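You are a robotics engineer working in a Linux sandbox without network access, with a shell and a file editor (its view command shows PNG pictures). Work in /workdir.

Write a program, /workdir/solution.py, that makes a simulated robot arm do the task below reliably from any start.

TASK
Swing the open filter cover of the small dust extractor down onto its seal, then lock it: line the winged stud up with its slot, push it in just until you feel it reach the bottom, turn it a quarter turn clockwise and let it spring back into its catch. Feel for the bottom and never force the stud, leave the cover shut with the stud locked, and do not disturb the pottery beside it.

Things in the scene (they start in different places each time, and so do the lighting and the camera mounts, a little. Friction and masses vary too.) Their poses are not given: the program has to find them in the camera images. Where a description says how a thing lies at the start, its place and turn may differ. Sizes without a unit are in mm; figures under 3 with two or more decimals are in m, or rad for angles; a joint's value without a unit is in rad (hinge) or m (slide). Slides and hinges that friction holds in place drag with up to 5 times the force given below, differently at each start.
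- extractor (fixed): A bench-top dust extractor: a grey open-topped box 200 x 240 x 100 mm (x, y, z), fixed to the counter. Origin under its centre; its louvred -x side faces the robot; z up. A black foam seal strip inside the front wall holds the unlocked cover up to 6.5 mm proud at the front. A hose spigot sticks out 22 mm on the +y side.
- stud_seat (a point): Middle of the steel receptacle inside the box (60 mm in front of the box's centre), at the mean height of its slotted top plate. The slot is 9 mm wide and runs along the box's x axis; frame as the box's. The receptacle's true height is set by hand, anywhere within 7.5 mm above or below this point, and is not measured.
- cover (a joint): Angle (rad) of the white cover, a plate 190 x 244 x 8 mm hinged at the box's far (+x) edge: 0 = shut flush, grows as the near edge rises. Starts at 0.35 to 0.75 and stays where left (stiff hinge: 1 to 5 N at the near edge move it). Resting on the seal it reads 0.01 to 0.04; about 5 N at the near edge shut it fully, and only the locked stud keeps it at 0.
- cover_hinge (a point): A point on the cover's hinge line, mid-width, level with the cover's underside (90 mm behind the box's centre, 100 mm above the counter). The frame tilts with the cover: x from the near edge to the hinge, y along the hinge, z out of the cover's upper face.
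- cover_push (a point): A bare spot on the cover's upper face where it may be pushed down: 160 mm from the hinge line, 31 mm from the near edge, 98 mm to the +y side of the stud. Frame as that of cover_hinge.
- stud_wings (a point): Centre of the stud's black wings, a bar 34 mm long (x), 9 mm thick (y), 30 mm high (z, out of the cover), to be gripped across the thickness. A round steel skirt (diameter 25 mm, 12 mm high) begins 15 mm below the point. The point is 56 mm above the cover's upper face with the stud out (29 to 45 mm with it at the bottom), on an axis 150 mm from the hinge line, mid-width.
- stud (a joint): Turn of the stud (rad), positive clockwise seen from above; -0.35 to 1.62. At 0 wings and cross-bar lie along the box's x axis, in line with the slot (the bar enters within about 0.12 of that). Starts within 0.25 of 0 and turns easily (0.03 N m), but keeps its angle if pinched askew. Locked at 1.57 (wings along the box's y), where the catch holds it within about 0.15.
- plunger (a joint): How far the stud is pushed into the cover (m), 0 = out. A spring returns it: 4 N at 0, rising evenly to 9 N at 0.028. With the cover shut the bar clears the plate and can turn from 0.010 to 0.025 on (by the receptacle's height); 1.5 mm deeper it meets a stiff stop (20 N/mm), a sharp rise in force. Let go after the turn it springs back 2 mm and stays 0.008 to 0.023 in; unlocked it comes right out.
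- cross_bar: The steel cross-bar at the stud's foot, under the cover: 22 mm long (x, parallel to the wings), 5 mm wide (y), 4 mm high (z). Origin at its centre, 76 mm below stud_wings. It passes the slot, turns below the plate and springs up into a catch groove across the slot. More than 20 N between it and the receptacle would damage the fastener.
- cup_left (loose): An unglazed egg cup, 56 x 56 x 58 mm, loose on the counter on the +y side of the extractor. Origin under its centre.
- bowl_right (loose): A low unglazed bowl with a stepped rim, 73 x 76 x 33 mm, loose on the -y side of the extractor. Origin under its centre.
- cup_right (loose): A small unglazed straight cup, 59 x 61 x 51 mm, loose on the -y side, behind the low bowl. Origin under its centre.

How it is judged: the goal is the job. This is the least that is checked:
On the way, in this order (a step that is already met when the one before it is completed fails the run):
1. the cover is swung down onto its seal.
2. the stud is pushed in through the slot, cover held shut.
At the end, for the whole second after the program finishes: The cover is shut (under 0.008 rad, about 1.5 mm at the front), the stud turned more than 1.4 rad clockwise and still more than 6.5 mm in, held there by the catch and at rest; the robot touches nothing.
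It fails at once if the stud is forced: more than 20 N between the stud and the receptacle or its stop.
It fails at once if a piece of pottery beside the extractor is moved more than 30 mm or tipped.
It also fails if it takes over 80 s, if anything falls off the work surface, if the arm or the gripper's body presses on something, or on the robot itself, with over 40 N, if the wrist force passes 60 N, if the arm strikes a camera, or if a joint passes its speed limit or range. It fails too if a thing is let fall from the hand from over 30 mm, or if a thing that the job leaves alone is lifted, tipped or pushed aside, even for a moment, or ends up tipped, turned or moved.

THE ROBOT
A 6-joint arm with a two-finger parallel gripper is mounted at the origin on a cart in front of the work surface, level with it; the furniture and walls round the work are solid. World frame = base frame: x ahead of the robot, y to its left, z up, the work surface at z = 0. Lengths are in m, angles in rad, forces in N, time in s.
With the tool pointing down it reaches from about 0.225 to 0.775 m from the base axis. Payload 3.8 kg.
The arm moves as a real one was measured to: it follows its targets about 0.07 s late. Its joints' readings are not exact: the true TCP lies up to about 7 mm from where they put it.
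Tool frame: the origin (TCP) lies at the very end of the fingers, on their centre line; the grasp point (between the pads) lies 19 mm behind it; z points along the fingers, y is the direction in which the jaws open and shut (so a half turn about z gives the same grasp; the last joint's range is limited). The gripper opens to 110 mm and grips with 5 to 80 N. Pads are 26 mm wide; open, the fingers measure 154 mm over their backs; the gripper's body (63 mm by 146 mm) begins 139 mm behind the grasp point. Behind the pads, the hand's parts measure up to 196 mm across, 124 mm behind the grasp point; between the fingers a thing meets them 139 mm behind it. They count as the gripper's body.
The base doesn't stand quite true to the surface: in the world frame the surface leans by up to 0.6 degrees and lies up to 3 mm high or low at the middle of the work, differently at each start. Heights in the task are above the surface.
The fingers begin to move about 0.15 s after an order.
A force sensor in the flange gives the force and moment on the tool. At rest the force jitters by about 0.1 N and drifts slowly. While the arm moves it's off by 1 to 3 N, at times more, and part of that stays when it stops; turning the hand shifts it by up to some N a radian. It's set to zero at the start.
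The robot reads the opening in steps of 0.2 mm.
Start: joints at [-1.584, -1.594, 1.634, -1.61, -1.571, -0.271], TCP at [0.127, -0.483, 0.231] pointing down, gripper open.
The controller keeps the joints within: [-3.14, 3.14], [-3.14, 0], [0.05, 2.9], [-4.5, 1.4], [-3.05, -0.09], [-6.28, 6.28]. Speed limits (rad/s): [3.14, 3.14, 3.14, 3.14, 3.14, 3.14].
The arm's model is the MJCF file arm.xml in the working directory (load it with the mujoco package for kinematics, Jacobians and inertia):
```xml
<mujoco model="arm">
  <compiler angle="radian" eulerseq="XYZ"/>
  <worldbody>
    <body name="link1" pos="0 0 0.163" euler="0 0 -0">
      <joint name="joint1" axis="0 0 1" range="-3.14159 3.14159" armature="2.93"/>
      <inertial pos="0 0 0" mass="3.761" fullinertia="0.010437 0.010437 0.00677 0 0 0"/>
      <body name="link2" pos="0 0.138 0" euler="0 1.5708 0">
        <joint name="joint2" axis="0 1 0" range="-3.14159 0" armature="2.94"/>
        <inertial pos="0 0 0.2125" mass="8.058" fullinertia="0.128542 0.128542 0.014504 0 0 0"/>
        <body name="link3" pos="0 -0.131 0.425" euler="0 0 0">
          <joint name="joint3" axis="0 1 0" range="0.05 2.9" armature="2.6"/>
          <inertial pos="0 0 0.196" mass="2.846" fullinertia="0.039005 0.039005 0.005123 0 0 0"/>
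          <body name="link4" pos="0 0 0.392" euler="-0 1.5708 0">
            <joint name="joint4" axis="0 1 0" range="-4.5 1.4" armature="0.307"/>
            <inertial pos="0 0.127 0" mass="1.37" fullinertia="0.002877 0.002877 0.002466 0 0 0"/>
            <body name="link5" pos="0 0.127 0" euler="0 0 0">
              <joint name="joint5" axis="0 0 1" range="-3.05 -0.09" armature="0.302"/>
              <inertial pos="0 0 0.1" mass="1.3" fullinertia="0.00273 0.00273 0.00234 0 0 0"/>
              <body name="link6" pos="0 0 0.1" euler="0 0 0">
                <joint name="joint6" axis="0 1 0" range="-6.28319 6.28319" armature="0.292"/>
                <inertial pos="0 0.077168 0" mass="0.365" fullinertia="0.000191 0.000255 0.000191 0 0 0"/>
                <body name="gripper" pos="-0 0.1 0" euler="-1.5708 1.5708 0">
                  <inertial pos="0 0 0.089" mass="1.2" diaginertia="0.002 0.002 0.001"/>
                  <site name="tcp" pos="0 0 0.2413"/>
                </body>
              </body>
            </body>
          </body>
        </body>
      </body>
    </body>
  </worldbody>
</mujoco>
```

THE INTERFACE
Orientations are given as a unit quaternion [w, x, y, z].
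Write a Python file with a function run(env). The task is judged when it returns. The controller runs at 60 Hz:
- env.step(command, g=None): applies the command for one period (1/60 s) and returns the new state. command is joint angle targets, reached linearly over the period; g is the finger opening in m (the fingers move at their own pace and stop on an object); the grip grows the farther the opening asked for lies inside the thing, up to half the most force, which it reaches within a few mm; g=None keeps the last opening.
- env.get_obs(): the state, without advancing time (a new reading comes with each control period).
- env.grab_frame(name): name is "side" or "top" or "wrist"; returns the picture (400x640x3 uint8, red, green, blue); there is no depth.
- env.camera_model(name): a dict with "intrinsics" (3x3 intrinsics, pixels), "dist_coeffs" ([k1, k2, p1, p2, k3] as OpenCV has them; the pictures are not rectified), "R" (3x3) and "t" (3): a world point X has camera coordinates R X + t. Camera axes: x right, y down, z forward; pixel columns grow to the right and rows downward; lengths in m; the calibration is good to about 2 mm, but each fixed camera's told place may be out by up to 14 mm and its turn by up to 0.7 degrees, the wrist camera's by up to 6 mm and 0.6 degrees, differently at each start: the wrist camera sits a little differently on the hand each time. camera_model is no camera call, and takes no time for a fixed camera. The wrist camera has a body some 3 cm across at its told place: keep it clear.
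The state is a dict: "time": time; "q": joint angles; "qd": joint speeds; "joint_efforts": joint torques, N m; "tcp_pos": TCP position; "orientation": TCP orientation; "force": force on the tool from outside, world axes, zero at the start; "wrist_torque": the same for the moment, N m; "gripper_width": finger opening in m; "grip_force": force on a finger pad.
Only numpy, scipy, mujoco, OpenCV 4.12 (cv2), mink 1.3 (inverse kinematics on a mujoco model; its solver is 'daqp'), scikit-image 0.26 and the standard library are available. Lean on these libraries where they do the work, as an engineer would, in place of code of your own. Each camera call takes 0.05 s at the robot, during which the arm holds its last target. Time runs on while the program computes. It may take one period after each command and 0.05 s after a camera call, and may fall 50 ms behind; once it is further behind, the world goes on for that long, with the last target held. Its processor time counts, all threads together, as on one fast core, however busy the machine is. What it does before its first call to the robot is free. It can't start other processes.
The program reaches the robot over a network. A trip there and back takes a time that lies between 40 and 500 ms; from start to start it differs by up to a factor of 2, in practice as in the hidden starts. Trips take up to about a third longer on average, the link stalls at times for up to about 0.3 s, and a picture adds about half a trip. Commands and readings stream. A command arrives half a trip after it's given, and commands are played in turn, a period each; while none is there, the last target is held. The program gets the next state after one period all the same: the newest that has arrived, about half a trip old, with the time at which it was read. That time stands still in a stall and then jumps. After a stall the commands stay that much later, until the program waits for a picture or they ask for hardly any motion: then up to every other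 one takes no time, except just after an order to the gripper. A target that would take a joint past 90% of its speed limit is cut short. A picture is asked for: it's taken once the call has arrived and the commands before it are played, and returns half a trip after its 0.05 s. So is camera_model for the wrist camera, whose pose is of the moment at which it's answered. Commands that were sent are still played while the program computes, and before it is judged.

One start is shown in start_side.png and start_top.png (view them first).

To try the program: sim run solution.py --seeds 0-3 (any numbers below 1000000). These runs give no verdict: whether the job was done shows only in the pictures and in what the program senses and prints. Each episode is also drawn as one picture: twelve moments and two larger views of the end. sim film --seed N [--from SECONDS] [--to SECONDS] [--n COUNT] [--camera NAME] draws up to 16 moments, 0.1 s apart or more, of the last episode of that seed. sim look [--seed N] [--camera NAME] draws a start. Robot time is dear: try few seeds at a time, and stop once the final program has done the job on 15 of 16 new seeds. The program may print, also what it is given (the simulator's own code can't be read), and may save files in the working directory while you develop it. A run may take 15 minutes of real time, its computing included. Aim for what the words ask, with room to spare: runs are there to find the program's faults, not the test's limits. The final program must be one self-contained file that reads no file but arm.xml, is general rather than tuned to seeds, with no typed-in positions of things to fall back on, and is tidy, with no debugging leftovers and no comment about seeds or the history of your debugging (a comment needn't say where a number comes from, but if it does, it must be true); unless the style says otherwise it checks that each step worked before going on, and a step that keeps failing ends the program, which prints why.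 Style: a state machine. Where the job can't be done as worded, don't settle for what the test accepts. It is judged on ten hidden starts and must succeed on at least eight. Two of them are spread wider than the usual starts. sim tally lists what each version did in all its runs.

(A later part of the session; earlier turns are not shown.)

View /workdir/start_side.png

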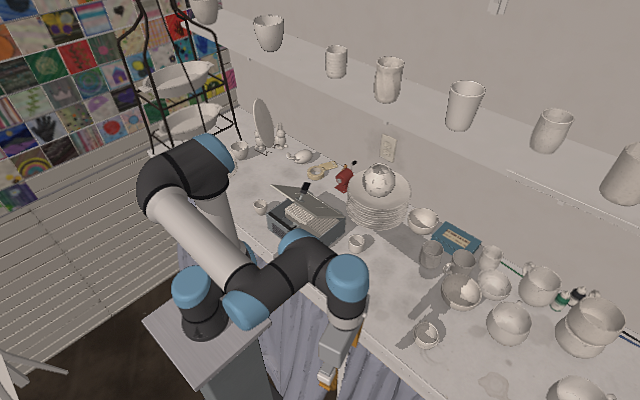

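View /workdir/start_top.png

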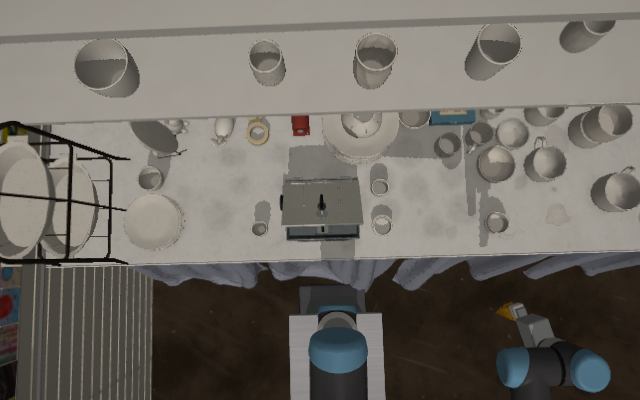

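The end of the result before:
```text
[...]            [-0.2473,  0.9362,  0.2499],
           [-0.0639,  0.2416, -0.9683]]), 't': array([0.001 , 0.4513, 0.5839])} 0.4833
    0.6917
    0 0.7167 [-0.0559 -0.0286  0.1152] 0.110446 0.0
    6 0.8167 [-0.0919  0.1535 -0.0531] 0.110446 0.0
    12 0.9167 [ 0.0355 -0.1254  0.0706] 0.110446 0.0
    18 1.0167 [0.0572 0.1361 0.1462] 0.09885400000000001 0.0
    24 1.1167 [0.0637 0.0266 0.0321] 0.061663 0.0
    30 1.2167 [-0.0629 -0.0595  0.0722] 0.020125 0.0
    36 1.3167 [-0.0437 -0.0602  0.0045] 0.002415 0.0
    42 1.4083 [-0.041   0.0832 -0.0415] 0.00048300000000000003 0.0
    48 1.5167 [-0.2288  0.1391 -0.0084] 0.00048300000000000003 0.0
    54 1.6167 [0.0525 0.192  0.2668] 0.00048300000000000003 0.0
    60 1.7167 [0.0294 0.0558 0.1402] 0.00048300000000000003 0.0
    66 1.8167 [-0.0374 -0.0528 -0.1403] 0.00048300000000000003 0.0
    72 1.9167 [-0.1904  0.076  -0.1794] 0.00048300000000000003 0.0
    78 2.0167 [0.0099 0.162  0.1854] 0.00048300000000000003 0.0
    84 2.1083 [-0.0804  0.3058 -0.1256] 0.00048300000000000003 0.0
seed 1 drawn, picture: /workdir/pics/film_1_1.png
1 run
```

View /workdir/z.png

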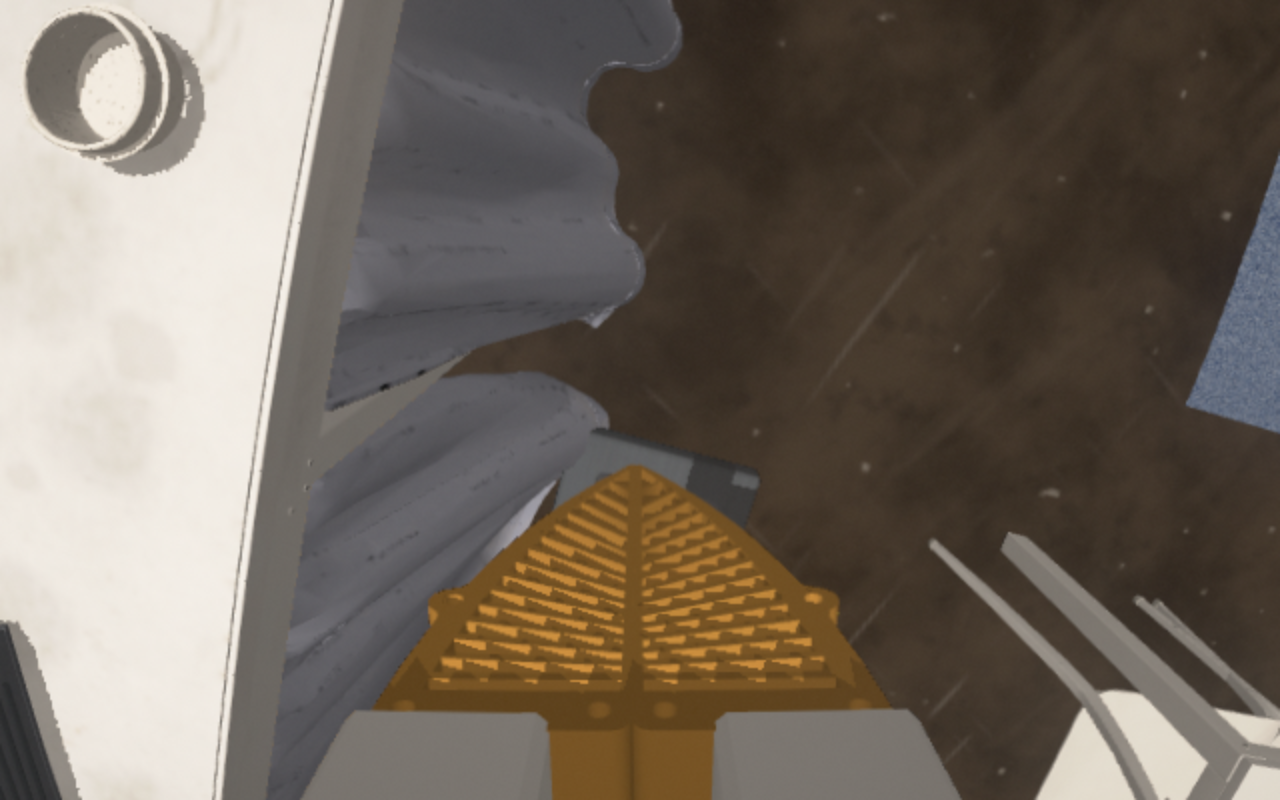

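```bash
cd /workdir; cat > geo.py <<'E'
import pickle,cv2,numpy as np
from scipy.spatial.transform import Rotation as Ro
np.set_printoptions(precision=4,suppress=True)
D=pickle.load(open('data/probe.pkl','rb'));o=D['obs']
Rt=Ro.from_quat(o['orientation'],scalar_first=True).as_matrix();print(Rt)
for n in('top','side','wrist'):
    m=D[n][0];C=-m['R'].T@m['t'];print(n,C)
print('cam in tool',Rt.T@(C-o['tcp_pos']),'\n',Rt.T@m['R'].T)
print(cv2.projectPoints(np.array([o['tcp_pos']]),cv2.Rodrigues(m['R'])[0],m['t'],m['intrinsics'],m['dist_coeffs'])[0])
out=[]
for n in('top','side'):
    m,im=D[n];im=cv2.resize(im[...,::-1],None,fx=2,fy=2)
    def P(X):return (cv2.projectPoints(np.array(X,float),cv2.Rodrigues(m['R'])[0],m['t'],m['intrinsics'],m['dist_coeffs'])[0][:,0]*2+.5).astype(int)
    for x in np.arange(.3,.95,.1):
        for y in np.arange(-.8,.8,.1):
            cv2.circle(im,tuple(P([[x,y,0]])[0]),3 if abs(y)>.01 else 5,(0,0,255),-1)
    for z,c in((.4,(255,0,0)),(.5,(0,255,0))):
      for x in (.6,.7):
        cv2.polylines(im,[P([[x,y,z] for y in np.arange(-.6,.6,.1)])],False,c)
    out.append(im)
cv2.imwrite('z.png',np.vstack(out))
E
python geo.py
```

View /workdir/z.png

```text
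[[-0.2549  0.967   0.    ]
 [ 0.967   0.2549 -0.    ]
 [-0.      0.     -1.    ]]
top [0.4219 0.048  1.4623]
side [-0.1934 -0.7042  1.167 ]
wrist [ 0.15   -0.5633  0.4526]
cam in tool [-0.0829  0.0014 -0.2215] 
 [[-0.0005  0.9683  0.2499]
 [-1.     -0.0005 -0.0003]
 [-0.0001 -0.2499  0.9683]]
[[[322.4578 246.7438]]]
```

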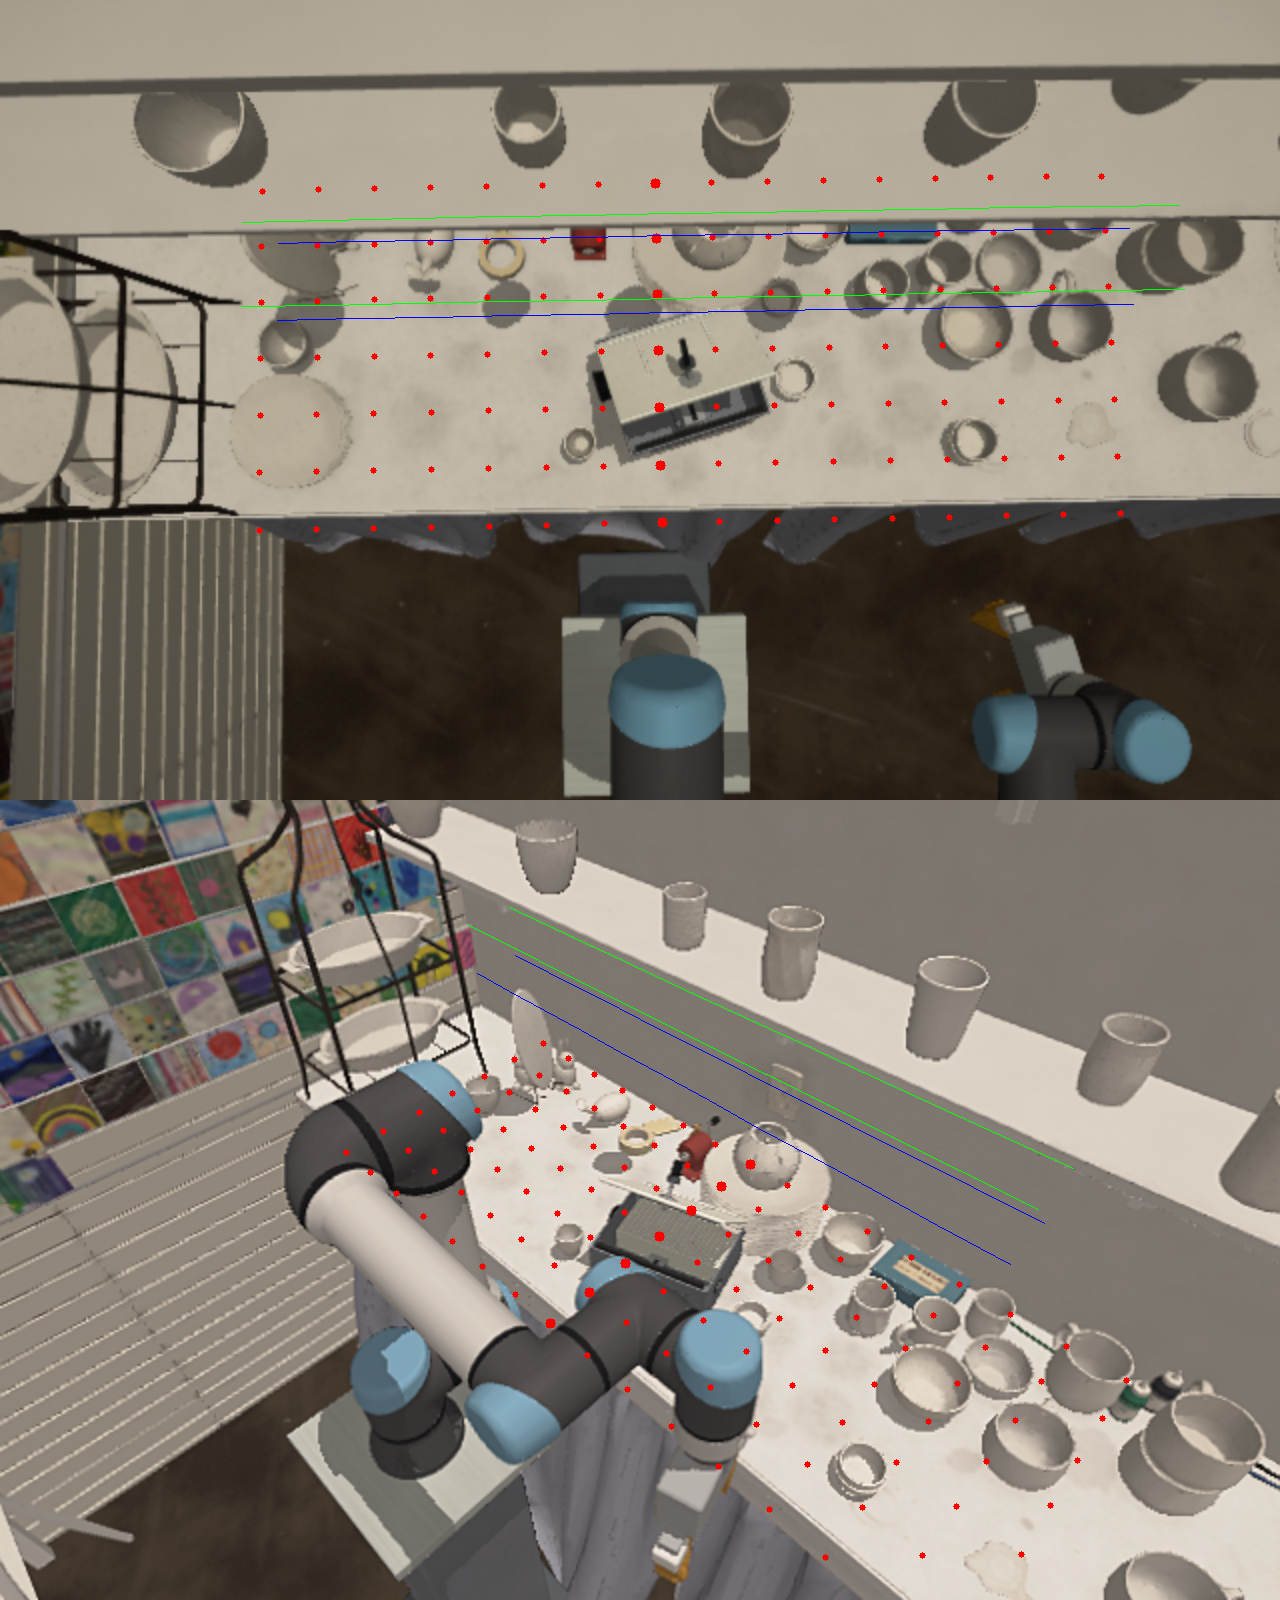

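```bash
cd /workdir; cat > explore1.py <<'E'
import numpy as np, pickle, time, mujoco, mink, os
from scipy.spatial.transform import Rotation as Ro
DT=1/60
model=mujoco.MjModel.from_xml_path('arm.xml')
cfg=mink.Configuration(model); task=mink.FrameTask('tcp','site',1.,1.)
def down(yaw):
    c,s=np.cos(yaw),np.sin(yaw); return np.array([[c,s,0],[s,-c,0],[0,0,-1.]])
def ik(p,yaw,q):
    cfg.update(q); task.set_target(mink.SE3.from_rotation_and_translation(mink.SO3.from_matrix(down(yaw)),np.array(p,float)))
    for i in range(10):
        cfg.integrate_inplace(mink.solve_ik(cfg,[task],1.,'daqp',1e-8),1.)
        if np.linalg.norm(task.compute_error(cfg))<1e-6:break
    return cfg.q.copy()
def run(env):
    np.set_printoptions(precision=4,suppress=True)
    D={'views':[],'log':[]}
    for n in ('top','side'): D[n]=(env.camera_model(n),env.grab_frame(n))
    o=env.get_obs(); S=dict(q=o['q'],p=o['tcp_pos'],yaw=np.radians(104.8))
    def go(p,yaw,T):
        n=int(T*60);p=np.array(p)
        for i in range(1,n+1):
            u=i/n;s=u**3*(10-15*u+6*u*u)
            S['q']=ik(S['p']+s*(p-S['p']),S['yaw']+s*(yaw-S['yaw']),S['q']); D['log'].append((S['q'],env.step(S['q'])))
        S['p'],S['yaw']=p,yaw
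    def shot():
        go(S['p'],S['yaw'],.4)
        im=env.grab_frame('wrist');m=env.camera_model('wrist');o=env.get_obs();D['views'].append((m,im,o));print(o['time'],o['tcp_pos'],o['force'],o['q'])
    go([.25,-.4,.34],1.4,1.2);go([.45,0,.34],0,2.2);shot()
    go([.45,0,.34],-1.2,1.2);shot()
    go([.45,0,.34],1.2,2);shot()
    pickle.dump(D,open('data/e1_%d.pkl'%len(os.listdir('data')),'wb'))
E
sim run explore1.py --seeds 1-3; ls data;  python -c "
import pickle,cv2,glob,numpy as np
cv2.imwrite('z.png',np.vstack([np.hstack([v[1][...,::-1] for v in pickle.load(open(f,'rb'))['views']]) for f in sorted(glob.glob('data/e1*'))]))"
```

View /workdir/z.png

```text
seed 1: ran (10.5 s)
  peaks (forces smoothed over 0.04 s; joint_speed as a share of its limit): {'wrist_N': 1.15, 'joint_speed': 0.71}
  printed:
    4.5 [ 0.45 -0.    0.34] [-8.8328  2.6564  0.3011] [-0.3024 -1.6897  1.4415 -1.3226 -1.5708  2.8392]
    6.425 [ 0.45 -0.    0.34] [-7.3982  8.5548  0.2531] [-0.3024 -1.6897  1.4415 -1.3226 -1.5708  4.0392]
    9.15 [0.45 0.   0.34] [-3.3433 -1.1233  0.119 ] [-0.3024 -1.6897  1.4415 -1.3226 -1.5708  1.6392]
seed 2: ran (10.87 s)
  peaks (forces smoothed over 0.04 s; joint_speed as a share of its limit): {'wrist_N': 1.14, 'joint_speed': 0.71}
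  printed:
    4.675 [0.45 0.   0.34] [-3.1875 -1.3167  0.237 ] [-0.3024 -1.6897  1.4415 -1.3226 -1.5707  2.8392]
    6.6917 [0.45 0.   0.34] [-4.0342  1.3402  0.051 ] [-0.3024 -1.6897  1.4415 -1.3226 -1.5708  4.0392]
    9.5 [ 0.45 -0.    0.34] [-0.5469 -1.3811 -0.2   ] [-0.3024 -1.6897  1.4414 -1.3226 -1.5708  1.6392]
seed 3: ran (10.87 s)
  peaks (forces smoothed over 0.04 s; joint_speed as a share of its limit): {'wrist_N': 1.15, 'joint_speed': 0.71}
  printed:
    4.6667 [ 0.45 -0.    0.34] [-0.466  -2.8522 -0.4489] [-0.3024 -1.6896  1.4415 -1.3226 -1.5708  2.8392]
    6.6917 [ 0.45 -0.    0.34] [-2.5518 -2.6314 -0.4966] [-0.3024 -1.6897  1.4415 -1.3226 -1.5708  4.0392]
    9.4917 [ 0.45 -0.    0.34] [ 0.1248 -1.1814 -0.6386] [-0.3024 -1.6897  1.4414 -1.3226 -1.5708  1.6392]
seed 1 drawn, picture: /workdir/pics/film_4_1.png
seed 2 drawn, picture: /workdir/pics/film_4_2.png
seed 3 drawn, picture: /workdir/pics/film_4_3.png
3 run
e1_1.pkl
e1_2.pkl
e1_3.pkl
probe.pkl
```

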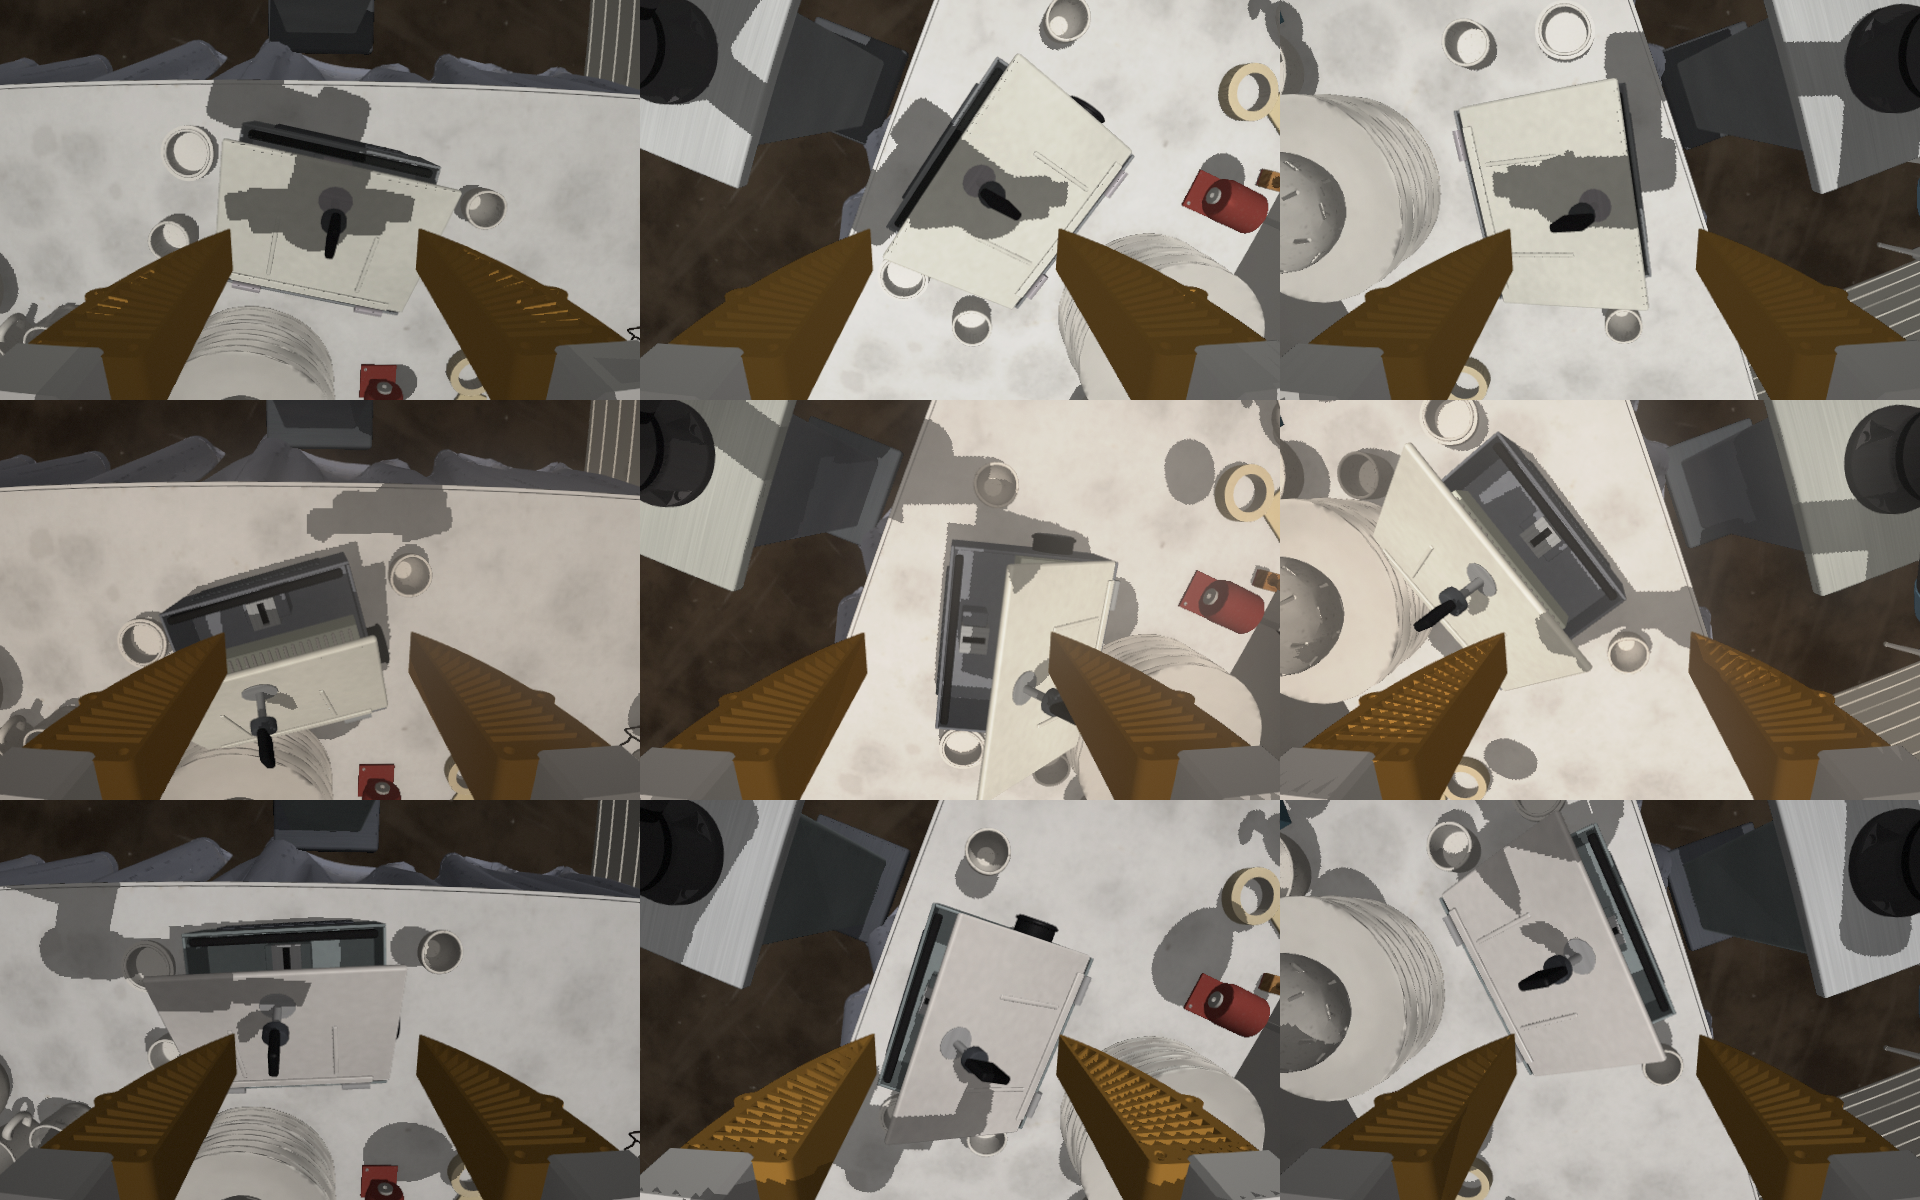

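```bash
cd /workdir; python -c "
import pickle,cv2,glob,numpy as np
D=[pickle.load(open(f,'rb')) for f in sorted(glob.glob('data/e1*'))]
c=lambda im,x,y:cv2.resize(((im[y:y+230,x:x+300,::-1]/255.)**.7*255).astype('uint8'),None,fx=3,fy=3,interpolation=cv2.INTER_CUBIC)
cv2.imwrite('z.png',np.vstack([np.hstack([c(D[0]['views'][0][1],190,100),c(D[1]['views'][2][1],70,25)]),np.hstack([c(D[2]['views'][0][1],130,90),c(D[2]['views'][1][1],200,90)])]))
for d in D: print(d['top'][0]['intrinsics'][0],d['views'][0][0]['intrinsics'][0],d['views'][0][0]['dist_coeffs'],d['top'][0]['t'])
from scipy.spatial.transform import Rotation as Ro
np.set_printoptions(precision=5,suppress=True)
for d in D:
  for m,im,o in d['views']:
    Rt=Ro.from_quat(o['orientation'],scalar_first=True).as_matrix();C=-m['R'].T@m['t'];print(Rt.T@(C-o['tcp_pos']),Ro.from_matrix(Rt.T@m['R'].T).as_rotvec())
"
```

View /workdir/z.png

```text
[418.8342742    0.         316.59525473] [393.04994903   0.         320.26144977] [-0.09580499  0.          0.          0.          0.        ] [0.03961462 0.53258527 1.44731844]
[418.8342742    0.         316.59525473] [393.04994903   0.         320.26144977] [-0.09580499  0.          0.          0.          0.        ] [0.05504474 0.51236079 1.43282792]
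[418.8342742    0.         316.59525473] [393.04994903   0.         320.26144977] [-0.09580499  0.          0.          0.          0.        ] [0.05977887 0.54348958 1.45162652]
[-0.08294  0.00137 -0.22151] [-0.19818  0.19846 -1.56216]
[-0.08293  0.00138 -0.22149] [-0.19812  0.19841 -1.56216]
[-0.08292  0.00137 -0.22147] [-0.19809  0.19849 -1.56217]
[-0.08293  0.00139 -0.2215 ] [-0.19816  0.19845 -1.56218]
[-0.08293  0.0014  -0.22148] [-0.19816  0.19839 -1.56222]
[-0.08292  0.0014  -0.22149] [-0.19813  0.19842 -1.56219]
[-0.08292  0.00138 -0.2215 ] [-0.19823  0.1984  -1.56217]
[-0.08293  0.00137 -0.22147] [-0.19817  0.19839 -1.56217]
[-0.08293  0.00137 -0.22147] [-0.19812  0.1985  -1.56216]
```

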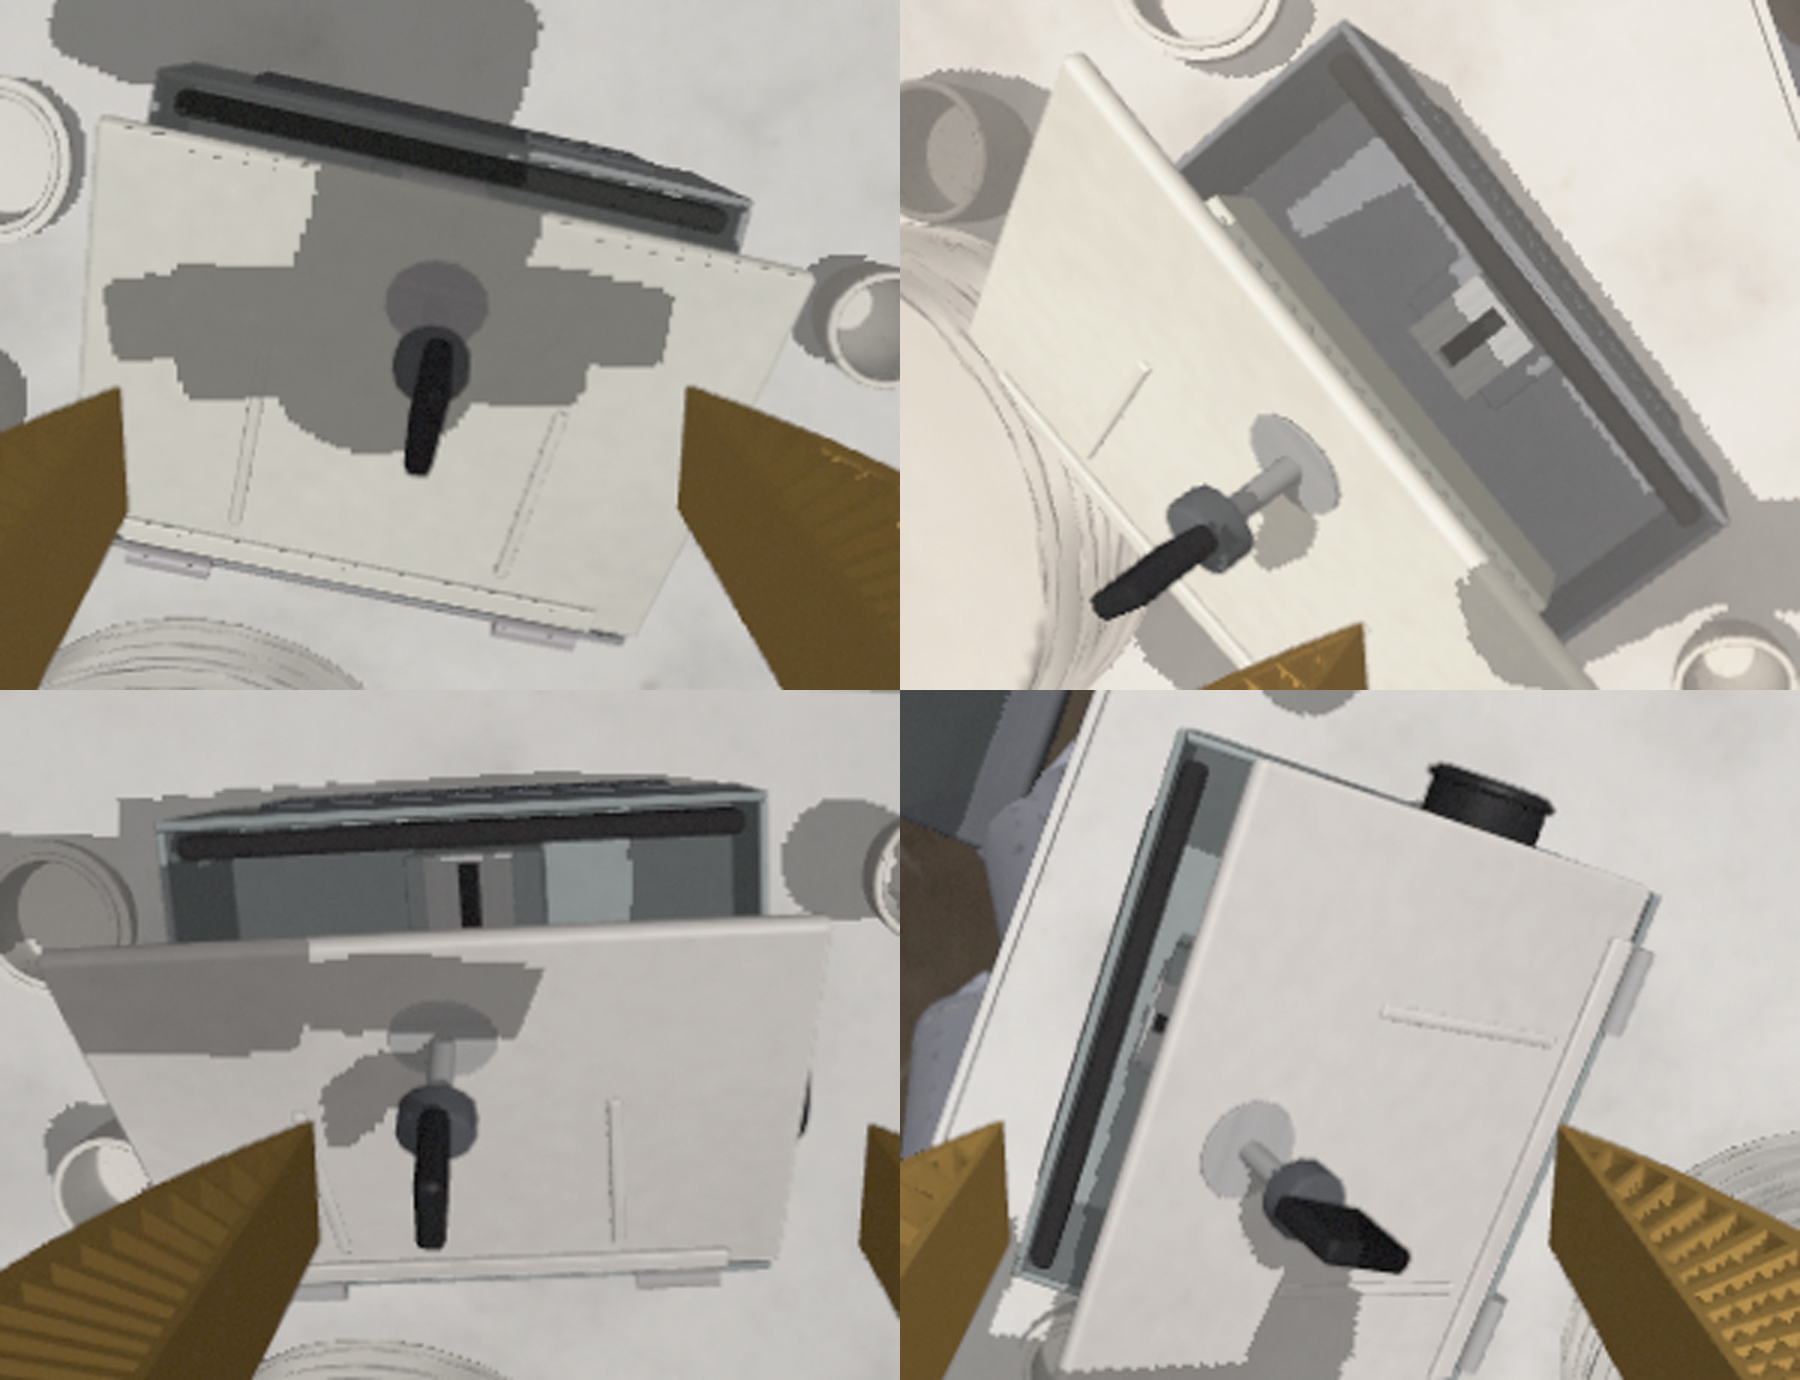

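```bash
cd /workdir; cat > vis.py <<'E'
import itertools

import cv2
import mink
import mujoco
import numpy as np
from scipy.ndimage import map_coordinates
from scipy.optimize import least_squares
from scipy.spatial.transform import Rotation

# Geometry of the extractor (m): HINGE in the box's frame, the rest in the cover's.
HINGE = np.array([0.090, 0.0, 0.100])
COVER_LENGTH, COVER_HALF_WIDTH, COVER_THICKNESS = 0.191, 0.122, 0.008
WINGS = np.array([-0.150, 0.0, COVER_THICKNESS + 0.056])
WINGS_HALF = np.array([0.017, 0.0045, 0.015])
SKIRT_RADIUS, SKIRT_HEIGHT = 0.0125, 0.012

# The fitted parameters: the box's pose, its three joints, the wrist camera's mounting error.
POS, YAW, LEAN, COVER, STUD, PLUNGER = slice(0, 3), 3, slice(4, 6), 6, 7, 8
CAM_SHIFT, CAM_TURN, N_PARAMS = slice(9, 12), slice(12, 15), 15


def rot_z(angle):
    c, s = np.cos(angle), np.sin(angle)
    return np.array([[c, -s, 0], [s, c, 0], [0, 0, 1.0]])


def rot_y(angle):
    c, s = np.cos(angle), np.sin(angle)
    return np.array([[c, 0, s], [0, 1.0, 0], [-s, 0, c]])


def corners(low, high):
    return np.array(list(itertools.product(*zip(low, high))))


def disc(radius, heights):
    turn = np.linspace(0, 2 * np.pi, 24, endpoint=False)
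    return np.array([[radius * np.cos(a), radius * np.sin(a), z] for z in heights for a in turn])


def box_to_world(x, points):
    lean = cv2.Rodrigues(np.array([*x[LEAN], 0.0]))[0]
    return points @ (lean @ rot_z(x[YAW])).T + x[POS]


def cover_to_world(x, points):
    return box_to_world(x, points @ rot_y(x[COVER]).T + HINGE)


def stud_to_world(x, points):
    return cover_to_world(x, points @ rot_z(-x[STUD]).T + WINGS - [0, 0, x[PLUNGER]])


# Convex parts, each hiding the later ones from above: (vertices, frame, darker than its surround).
PARTS = [
    (corners(-WINGS_HALF, WINGS_HALF), stud_to_world, True),
    (disc(SKIRT_RADIUS, [-WINGS_HALF[2], -WINGS_HALF[2] - SKIRT_HEIGHT]), stud_to_world, True),
    (corners([-COVER_LENGTH, -COVER_HALF_WIDTH, 0], [-0.001, COVER_HALF_WIDTH, COVER_THICKNESS]),
     cover_to_world, False),
    (corners([-0.1, -0.12, 0], [0.1, 0.12, 0.1]), box_to_world, True),
]


def vertices(x):
    return np.vstack([frame(x, points) for points, frame, _ in PARTS])


class View:
    """A rectified picture, as log brightness, with its camera."""

    def __init__(self, image, camera, on_wrist):
        self.K, self.R, self.t = (np.asarray(camera[k], float) for k in ("intrinsics", "R", "t"))
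        self.on_wrist = on_wrist
        self.image = cv2.undistort(image, self.K, np.asarray(camera["dist_coeffs"], float))
        rgb = self.image.astype(np.float32)
        self.grey = rgb.mean(axis=2)
        self.log = np.log(self.grey + 10)
        blocked = np.ones(self.grey.shape, np.uint8)
        blocked[4:-4, 4:-4] = 0
        if on_wrist:
            smooth = cv2.blur(rgb, (3, 3))
            blocked[smooth[..., 0] > 1.8 * smooth[..., 2] + 12] = 1  # the orange fingers
            blocked[335:] = 1  # their grey mounts
        self.free = cv2.dilate(blocked, np.ones((7, 7), np.uint8)) == 0

    def project(self, x, points):
        p = points @ self.R.T + self.t
        if self.on_wrist:
            p = (p - x[CAM_SHIFT]) @ cv2.Rodrigues(x[CAM_TURN])[0]
        p = p @ self.K.T
        return p[..., :2] / p[..., 2:]

    def point_at_height(self, pixel, z):
        origin = -self.R.T @ self.t
        ray = self.R.T @ np.linalg.solve(self.K, [*pixel, 1.0])
        return origin + ray * (z - origin[2]) / ray[2]

    def sample(self, layer, pixels, order=1):
        return map_coordinates(layer, [pixels[..., 1], pixels[..., 0]], order=order, mode="nearest")

    def outline(self, x):
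        """Points on the parts' visible outlines: vertex weights, pixels, outward normals, part."""
        pixels = self.project(x, vertices(x))
        free = self.free.astype(np.uint8)
        blend, normals, part_of = [], [], []
        first = 0
        for part, (points, _, _) in enumerate(PARTS):
            own = pixels[first:first + len(points)].astype(np.float32)
            hull = first + cv2.convexHull(own, returnPoints=False)[:, 0]
            for i, j in zip(hull, np.roll(hull, -1)):
                edge = pixels[j] - pixels[i]
                length = np.linalg.norm(edge)
                count = int(round(length / (2 if part < 2 else 5)))
                u = (np.arange(count) + 0.5) / max(count, 1)
                u = u[self.sample(free, pixels[i] + np.outer(u, edge), 0) > 0]
                rows = np.zeros((len(u), len(pixels)))
                rows[:, i], rows[:, j] = 1 - u, u
                blend.append(rows)
                normals += [np.array([edge[1], -edge[0]]) / max(length, 1e-9)] * len(u)
                part_of += [part] * len(u)
            polygon = np.round(pixels[hull]).astype(np.int32)
            cv2.fillConvexPoly(free, polygon, 0)
            cv2.polylines(free, [polygon], True, 0, 3)
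            first += len(points)
        blend = np.vstack(blend)
        return blend, blend @ pixels, np.reshape(normals, (-1, 2)), np.array(part_of, int)

    def find_edges(self, x, reach):
        """Looks across the outline for edges: vertex weights, normals, edge places, part, found."""
        blend, pixels, normals, part = self.outline(x)
        steps = np.arange(-reach - 1, reach + 1.01, 0.5)
        along = normals[:, ::-1] * [1, -1]
        across = pixels[:, None] + steps[:, None] * normals[:, None]
        profile = np.mean([self.sample(self.grey, across + k * along[:, None]) for k in (-1, 0, 1)], axis=0)
        rise = profile[:, 2:] - profile[:, :-2]
        dark = np.array([p[2] for p in PARTS])[part]
        rise = np.where(dark[:, None], rise, np.abs(rise))
        before, here, after = rise[:, :-2], rise[:, 1:-1], rise[:, 2:]
        steps = steps[2:-2]
        contrast = here / (profile[:, 2:-2] + 10)
        is_peak = (here >= before) & (here > after) & (contrast > 0.012) & (here > 2)
        merit = np.where(is_peak, np.sqrt(np.clip(contrast, 0, 0.5)) * np.exp(-(steps / reach) ** 2), 0)
        pick = np.arange(len(merit)), merit.argmax(axis=1)
        bend = np.minimum(before[pick] - 2 * here[pick] + after[pick], -1e-6)
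        offset = steps[pick[1]] + 0.25 * (before[pick] - after[pick]) / bend
        return blend, normals, np.sum(pixels * normals, axis=1) + offset, part, merit[pick] > 0


def fit(views, start, prior, spread, reaches):
    """Fits the model's outlines to the views. Returns the parameters and each part's support (0..1)."""
    x = start.copy()
    for reach in reaches:
        edges = [view.find_edges(x, reach) for view in views]
        scale = max(0.5, reach / 4)

        def misses(x):
            points = vertices(x)
            return np.concatenate([np.sum((blend @ view.project(x, points)) * normals, axis=1) - place
                                   for view, (blend, normals, place, _, _) in zip(views, edges)])

        part, found = (np.concatenate([e[k] for e in edges]) for k in (3, 4))

        def residuals(step):
            miss = misses(prior + step * spread)[found] / scale
            return np.concatenate([0.5 * np.sign(miss) * np.sqrt(np.log1p(miss ** 2)), step])

        x = prior + spread * least_squares(residuals, (x - prior) / spread, method="lm", max_nfev=4 * N_PARAMS).x
    hit = found & (np.abs(misses(x)) < 1.2)
    return x, np.array([hit[part == k].sum() / max((part == k).sum(), 8) for k in range(len(PARTS))])


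def dark_spots(view, distance):
    """Pixels that could be the wings: small black blobs on a lighter ground."""
    size = int(0.045 * view.K[0, 0] / distance) | 1
    depth = cv2.morphologyEx(view.log, cv2.MORPH_BLACKHAT, np.ones((size, size), np.uint8))
    depth = cv2.GaussianBlur(depth * view.free, (0, 0), size / 10)
    rows, cols = np.nonzero((depth == cv2.dilate(depth, np.ones((size, size), np.uint8))) & (depth > 0.4))
    return np.column_stack([cols, rows])[np.argsort(-depth[rows, cols])].astype(float)


def landmarks(angle):
    """Pairs of points in the box's frame, the first of each darker than the second or just unlike it."""
    def on_cover(points):
        return np.array(points) @ rot_y(angle).T + HINGE

    gap, top = 0.008, COVER_THICKNESS
    ys, xs = np.linspace(-0.1, 0.1, 9), np.linspace(-0.18, -0.02, 6)
    darker = [(on_cover([[-COVER_LENGTH - gap, y, 0] for y in ys]), on_cover([[-COVER_LENGTH + gap, y, top] for y in ys])),
              (np.array([[-0.1 + gap, y, 0.1] for y in ys]), np.array([[-0.1 - 2 * gap, y, 0.05] for y in ys])),
              (np.array([[x, 0.135, 0.05] for x in (-0.01, 0, 0.01)]), np.array([[x, 0.165, 0.05] for x in (-0.01, 0, 0.01)]))]
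    return darker


def search(views, spots):
    """Guesses of the parameters, best first, for the wings lying at one of the spots of the first view."""
    yaws = np.arange(-0.8, 0.81, 0.04)
    turns = np.array([rot_z(yaw) for yaw in yaws])
    smooth = [cv2.GaussianBlur(view.log, (0, 0), 1.0) for view in views]
    guesses = []
    for spot in spots:
        for angle in np.arange(0.2, 0.95, 0.05):
            wings = rot_y(angle) @ WINGS + HINGE
            anchor = views[0].point_at_height(spot, wings[2])
            score = np.zeros(len(yaws))
            for pair in landmarks(angle):
                points = np.einsum("yij,pnj->pyni", turns, np.array(pair) - wings) + anchor
                for view, layer in zip(views, smooth):
                    pixels = view.project(np.zeros(N_PARAMS), points)
                    dark, light = view.sample(layer, pixels)
                    seen = view.sample(view.free, pixels, 0).all(axis=0)
                    score += (np.clip(light - dark, -0.8, 0.8) * seen).sum(axis=1)
            x = np.zeros(N_PARAMS)
            x[YAW], x[COVER] = yaws[score.argmax()], angle
            x[POS] = anchor - rot_z(x[YAW]) @ wings
            guesses.append((score.max(), x))
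    return sorted(guesses, key=lambda g: -g[0])
E
cat > draw.py <<'E'
import cv2,numpy as np
def draw(v,x,S=2,crop=None):
    im=cv2.resize(v.image[...,::-1],None,fx=S,fy=S,interpolation=cv2.INTER_CUBIC)
    b,p,n,part=v.outline(x)
    for q,k in zip(p,part): cv2.circle(im,tuple(np.round((q+.5)*S-.5).astype(int)),1,[(0,0,255),(0,255,255),(255,0,0),(0,255,0)][k],-1)
    if crop:
        c=p[part==0].mean(0) if (part==0).any() else p.mean(0)
        im=cv2.getRectSubPix(im,(crop[0]*S,crop[1]*S),tuple(np.round(c*S)))
    return im
E
for s in $(seq 100 129); do sim look --seed $s --camera top; done | tail -1
cat > t1.py <<'E'
from vis import *
from draw import *
import pickle,glob,time
np.set_printoptions(precision=3,suppress=True,linewidth=160)
m=pickle.load(open('data/probe.pkl','rb'))['top'][0]
fs=[f for f in sorted(glob.glob('pics/look_*.png'),key=lambda s:int(s[10:-4]))][1:]
out=[]
for f in fs:
    t=time.process_time()
    v=View(cv2.imread(f)[...,::-1].copy(),m,False)
    sp=[s for s in dark_spots(v,1.2) if .3<np.linalg.norm(v.point_at_height(s,.23)[:2])<.8 and v.point_at_height(s,.23)[0]>.25]
    g=search([v],sp); x=g[0][1]
    other=[s for s,y in g if np.linalg.norm(y[:2]-x[:2])>.05]
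    print(f,len(sp),round(g[0][0],1),np.round(other[:1],1),x[:7],round(time.process_time()-t,2))
    out.append(draw(v,x,2,(130,110)))
out=out[:36]
cv2.imwrite('z.png',np.vstack([np.hstack(out[i:i+6]) for i in range(0,36,6)]))
E
python t1.py
```

View /workdir/z.png

```text
picture: /workdir/pics/look_37.png
pics/look_2.png 42 12.2 [5.8] [ 0.546 -0.035 -0.     0.24   0.     0.     0.65 ] 0.26
pics/look_3.png 56 15.3 [10.2] [ 0.476 -0.036  0.     0.08   0.     0.     0.5  ] 0.35
pics/look_4.png 44 12.9 [8.6] [ 0.497  0.007  0.    -0.2    0.     0.     0.25 ] 0.28
pics/look_5.png 44 15.5 [8.3] [ 0.429  0.019 -0.    -0.24   0.     0.     0.55 ] 0.28
pics/look_6.png 53 12.8 [10.] [ 0.492  0.151  0.    -0.16   0.     0.     0.3  ] 0.34
pics/look_7.png 39 7.6 [6.9] [ 0.512  0.    -0.    -0.32   0.     0.     0.65 ] 0.26
pics/look_8.png 36 7.5 [7.] [ 0.483  0.055  0.    -0.2    0.     0.     0.75 ] 0.23
pics/look_9.png 49 16.8 [7.4] [ 0.534 -0.015 -0.     0.     0.     0.     0.35 ] 0.31
pics/look_10.png 38 12.7 [6.6] [ 0.458  0.082  0.    -0.16   0.     0.     0.5  ] 0.26
pics/look_11.png 46 11.3 [8.5] [ 0.463 -0.11  -0.     0.     0.     0.     0.65 ] 0.3
pics/look_12.png 42 14.4 [7.1] [ 0.439  0.158 -0.     0.     0.     0.     0.45 ] 0.29
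pics/look_13.png 54 16.0 [9.2] [ 0.508  0.074  0.    -0.28   0.     0.     0.4  ] 0.36
pics/look_14.png 33 11.5 [7.4] [ 0.527 -0.079  0.    -0.12   0.     0.     0.75 ] 0.22
pics/look_15.png 49 15.9 [6.7] [ 0.522 -0.004 -0.     0.12   0.     0.     0.45 ] 0.32
pics/look_16.png 62 14.8 [8.5] [ 0.497  0.098 -0.    -0.12   0.     0.     0.35 ] 0.38
pics/look_17.png 46 13.0 [10.6] [0.443 0.177 0.    0.2   0.    0.    0.6  ] 0.28
pics/look_18.png 45 16.2 [6.8] [ 0.529  0.013 -0.    -0.04   0.     0.     0.35 ] 0.28
pics/look_19.png 25 13.2 [4.7] [ 0.479  0.007 -0.     0.     0.     0.     0.55 ] 0.16
pics/look_20.png 46 13.5 [8.8] [ 0.477  0.071  0.    -0.32   0.     0.     0.3  ] 0.29
pics/look_21.png 38 16.0 [8.9] [ 0.501 -0.034  0.     0.08   0.     0.     0.4  ] 0.25
pics/look_22.png 42 14.7 [6.4] [ 0.506 -0.172  0.    -0.08   0.     0.     0.5  ] 0.26
pics/look_23.png 43 9.4 [6.4] [ 0.527  0.077  0.    -0.12   0.     0.     0.4  ] 0.26
pics/look_24.png 37 12.6 [9.3] [0.485 0.118 0.    0.24  0.    0.    0.5  ] 0.23
pics/look_25.png 35 15.4 [7.4] [ 0.541 -0.083 -0.    -0.16   0.     0.     0.45 ] 0.23
pics/look_26.png 46 15.1 [7.8] [ 0.453  0.147 -0.    -0.32   0.     0.     0.45 ] 0.29
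pics/look_27.png 41 8.8 [8.8] [ 0.563  0.106  0.    -0.64   0.     0.     0.6  ] 0.27
pics/look_28.png 49 13.4 [6.7] [ 0.543 -0.077  0.     0.     0.     0.     0.5  ] 0.31
pics/look_29.png 33 15.1 [6.8] [ 0.474  0.009  0.    -0.08   0.     0.     0.5  ] 0.21
pics/look_30.png 31 9.2 [4.6] [ 0.54  -0.053 -0.    -0.28   0.     0.     0.65 ] 0.21
pics/look_31.png 49 14.3 [6.5] [ 0.477 -0.004  0.     0.12   0.     0.     0.3  ] 0.32
pics/look_32.png 46 16.2 [7.] [ 0.521 -0.066  0.    -0.16   0.     0.     0.4  ] 0.3
pics/look_33.png 39 12.9 [7.2] [ 0.506 -0.105  0.    -0.28   0.     0.     0.25 ] 0.27
pics/look_34.png 53 14.9 [9.2] [0.501 0.128 0.    0.28  0.    0.    0.25 ] 0.35
pics/look_35.png 26 15.8 [4.7] [ 0.515 -0.048 -0.     0.     0.     0.     0.35 ] 0.17
pics/look_36.png 45 13.8 [6.3] [ 0.464 -0.081 -0.    -0.16   0.     0.     0.35 ] 0.29
pics/look_37.png 52 13.9 [8.8] [ 0.428 -0.152  0.    -0.12   0.     0.     0.6  ] 0.34
```

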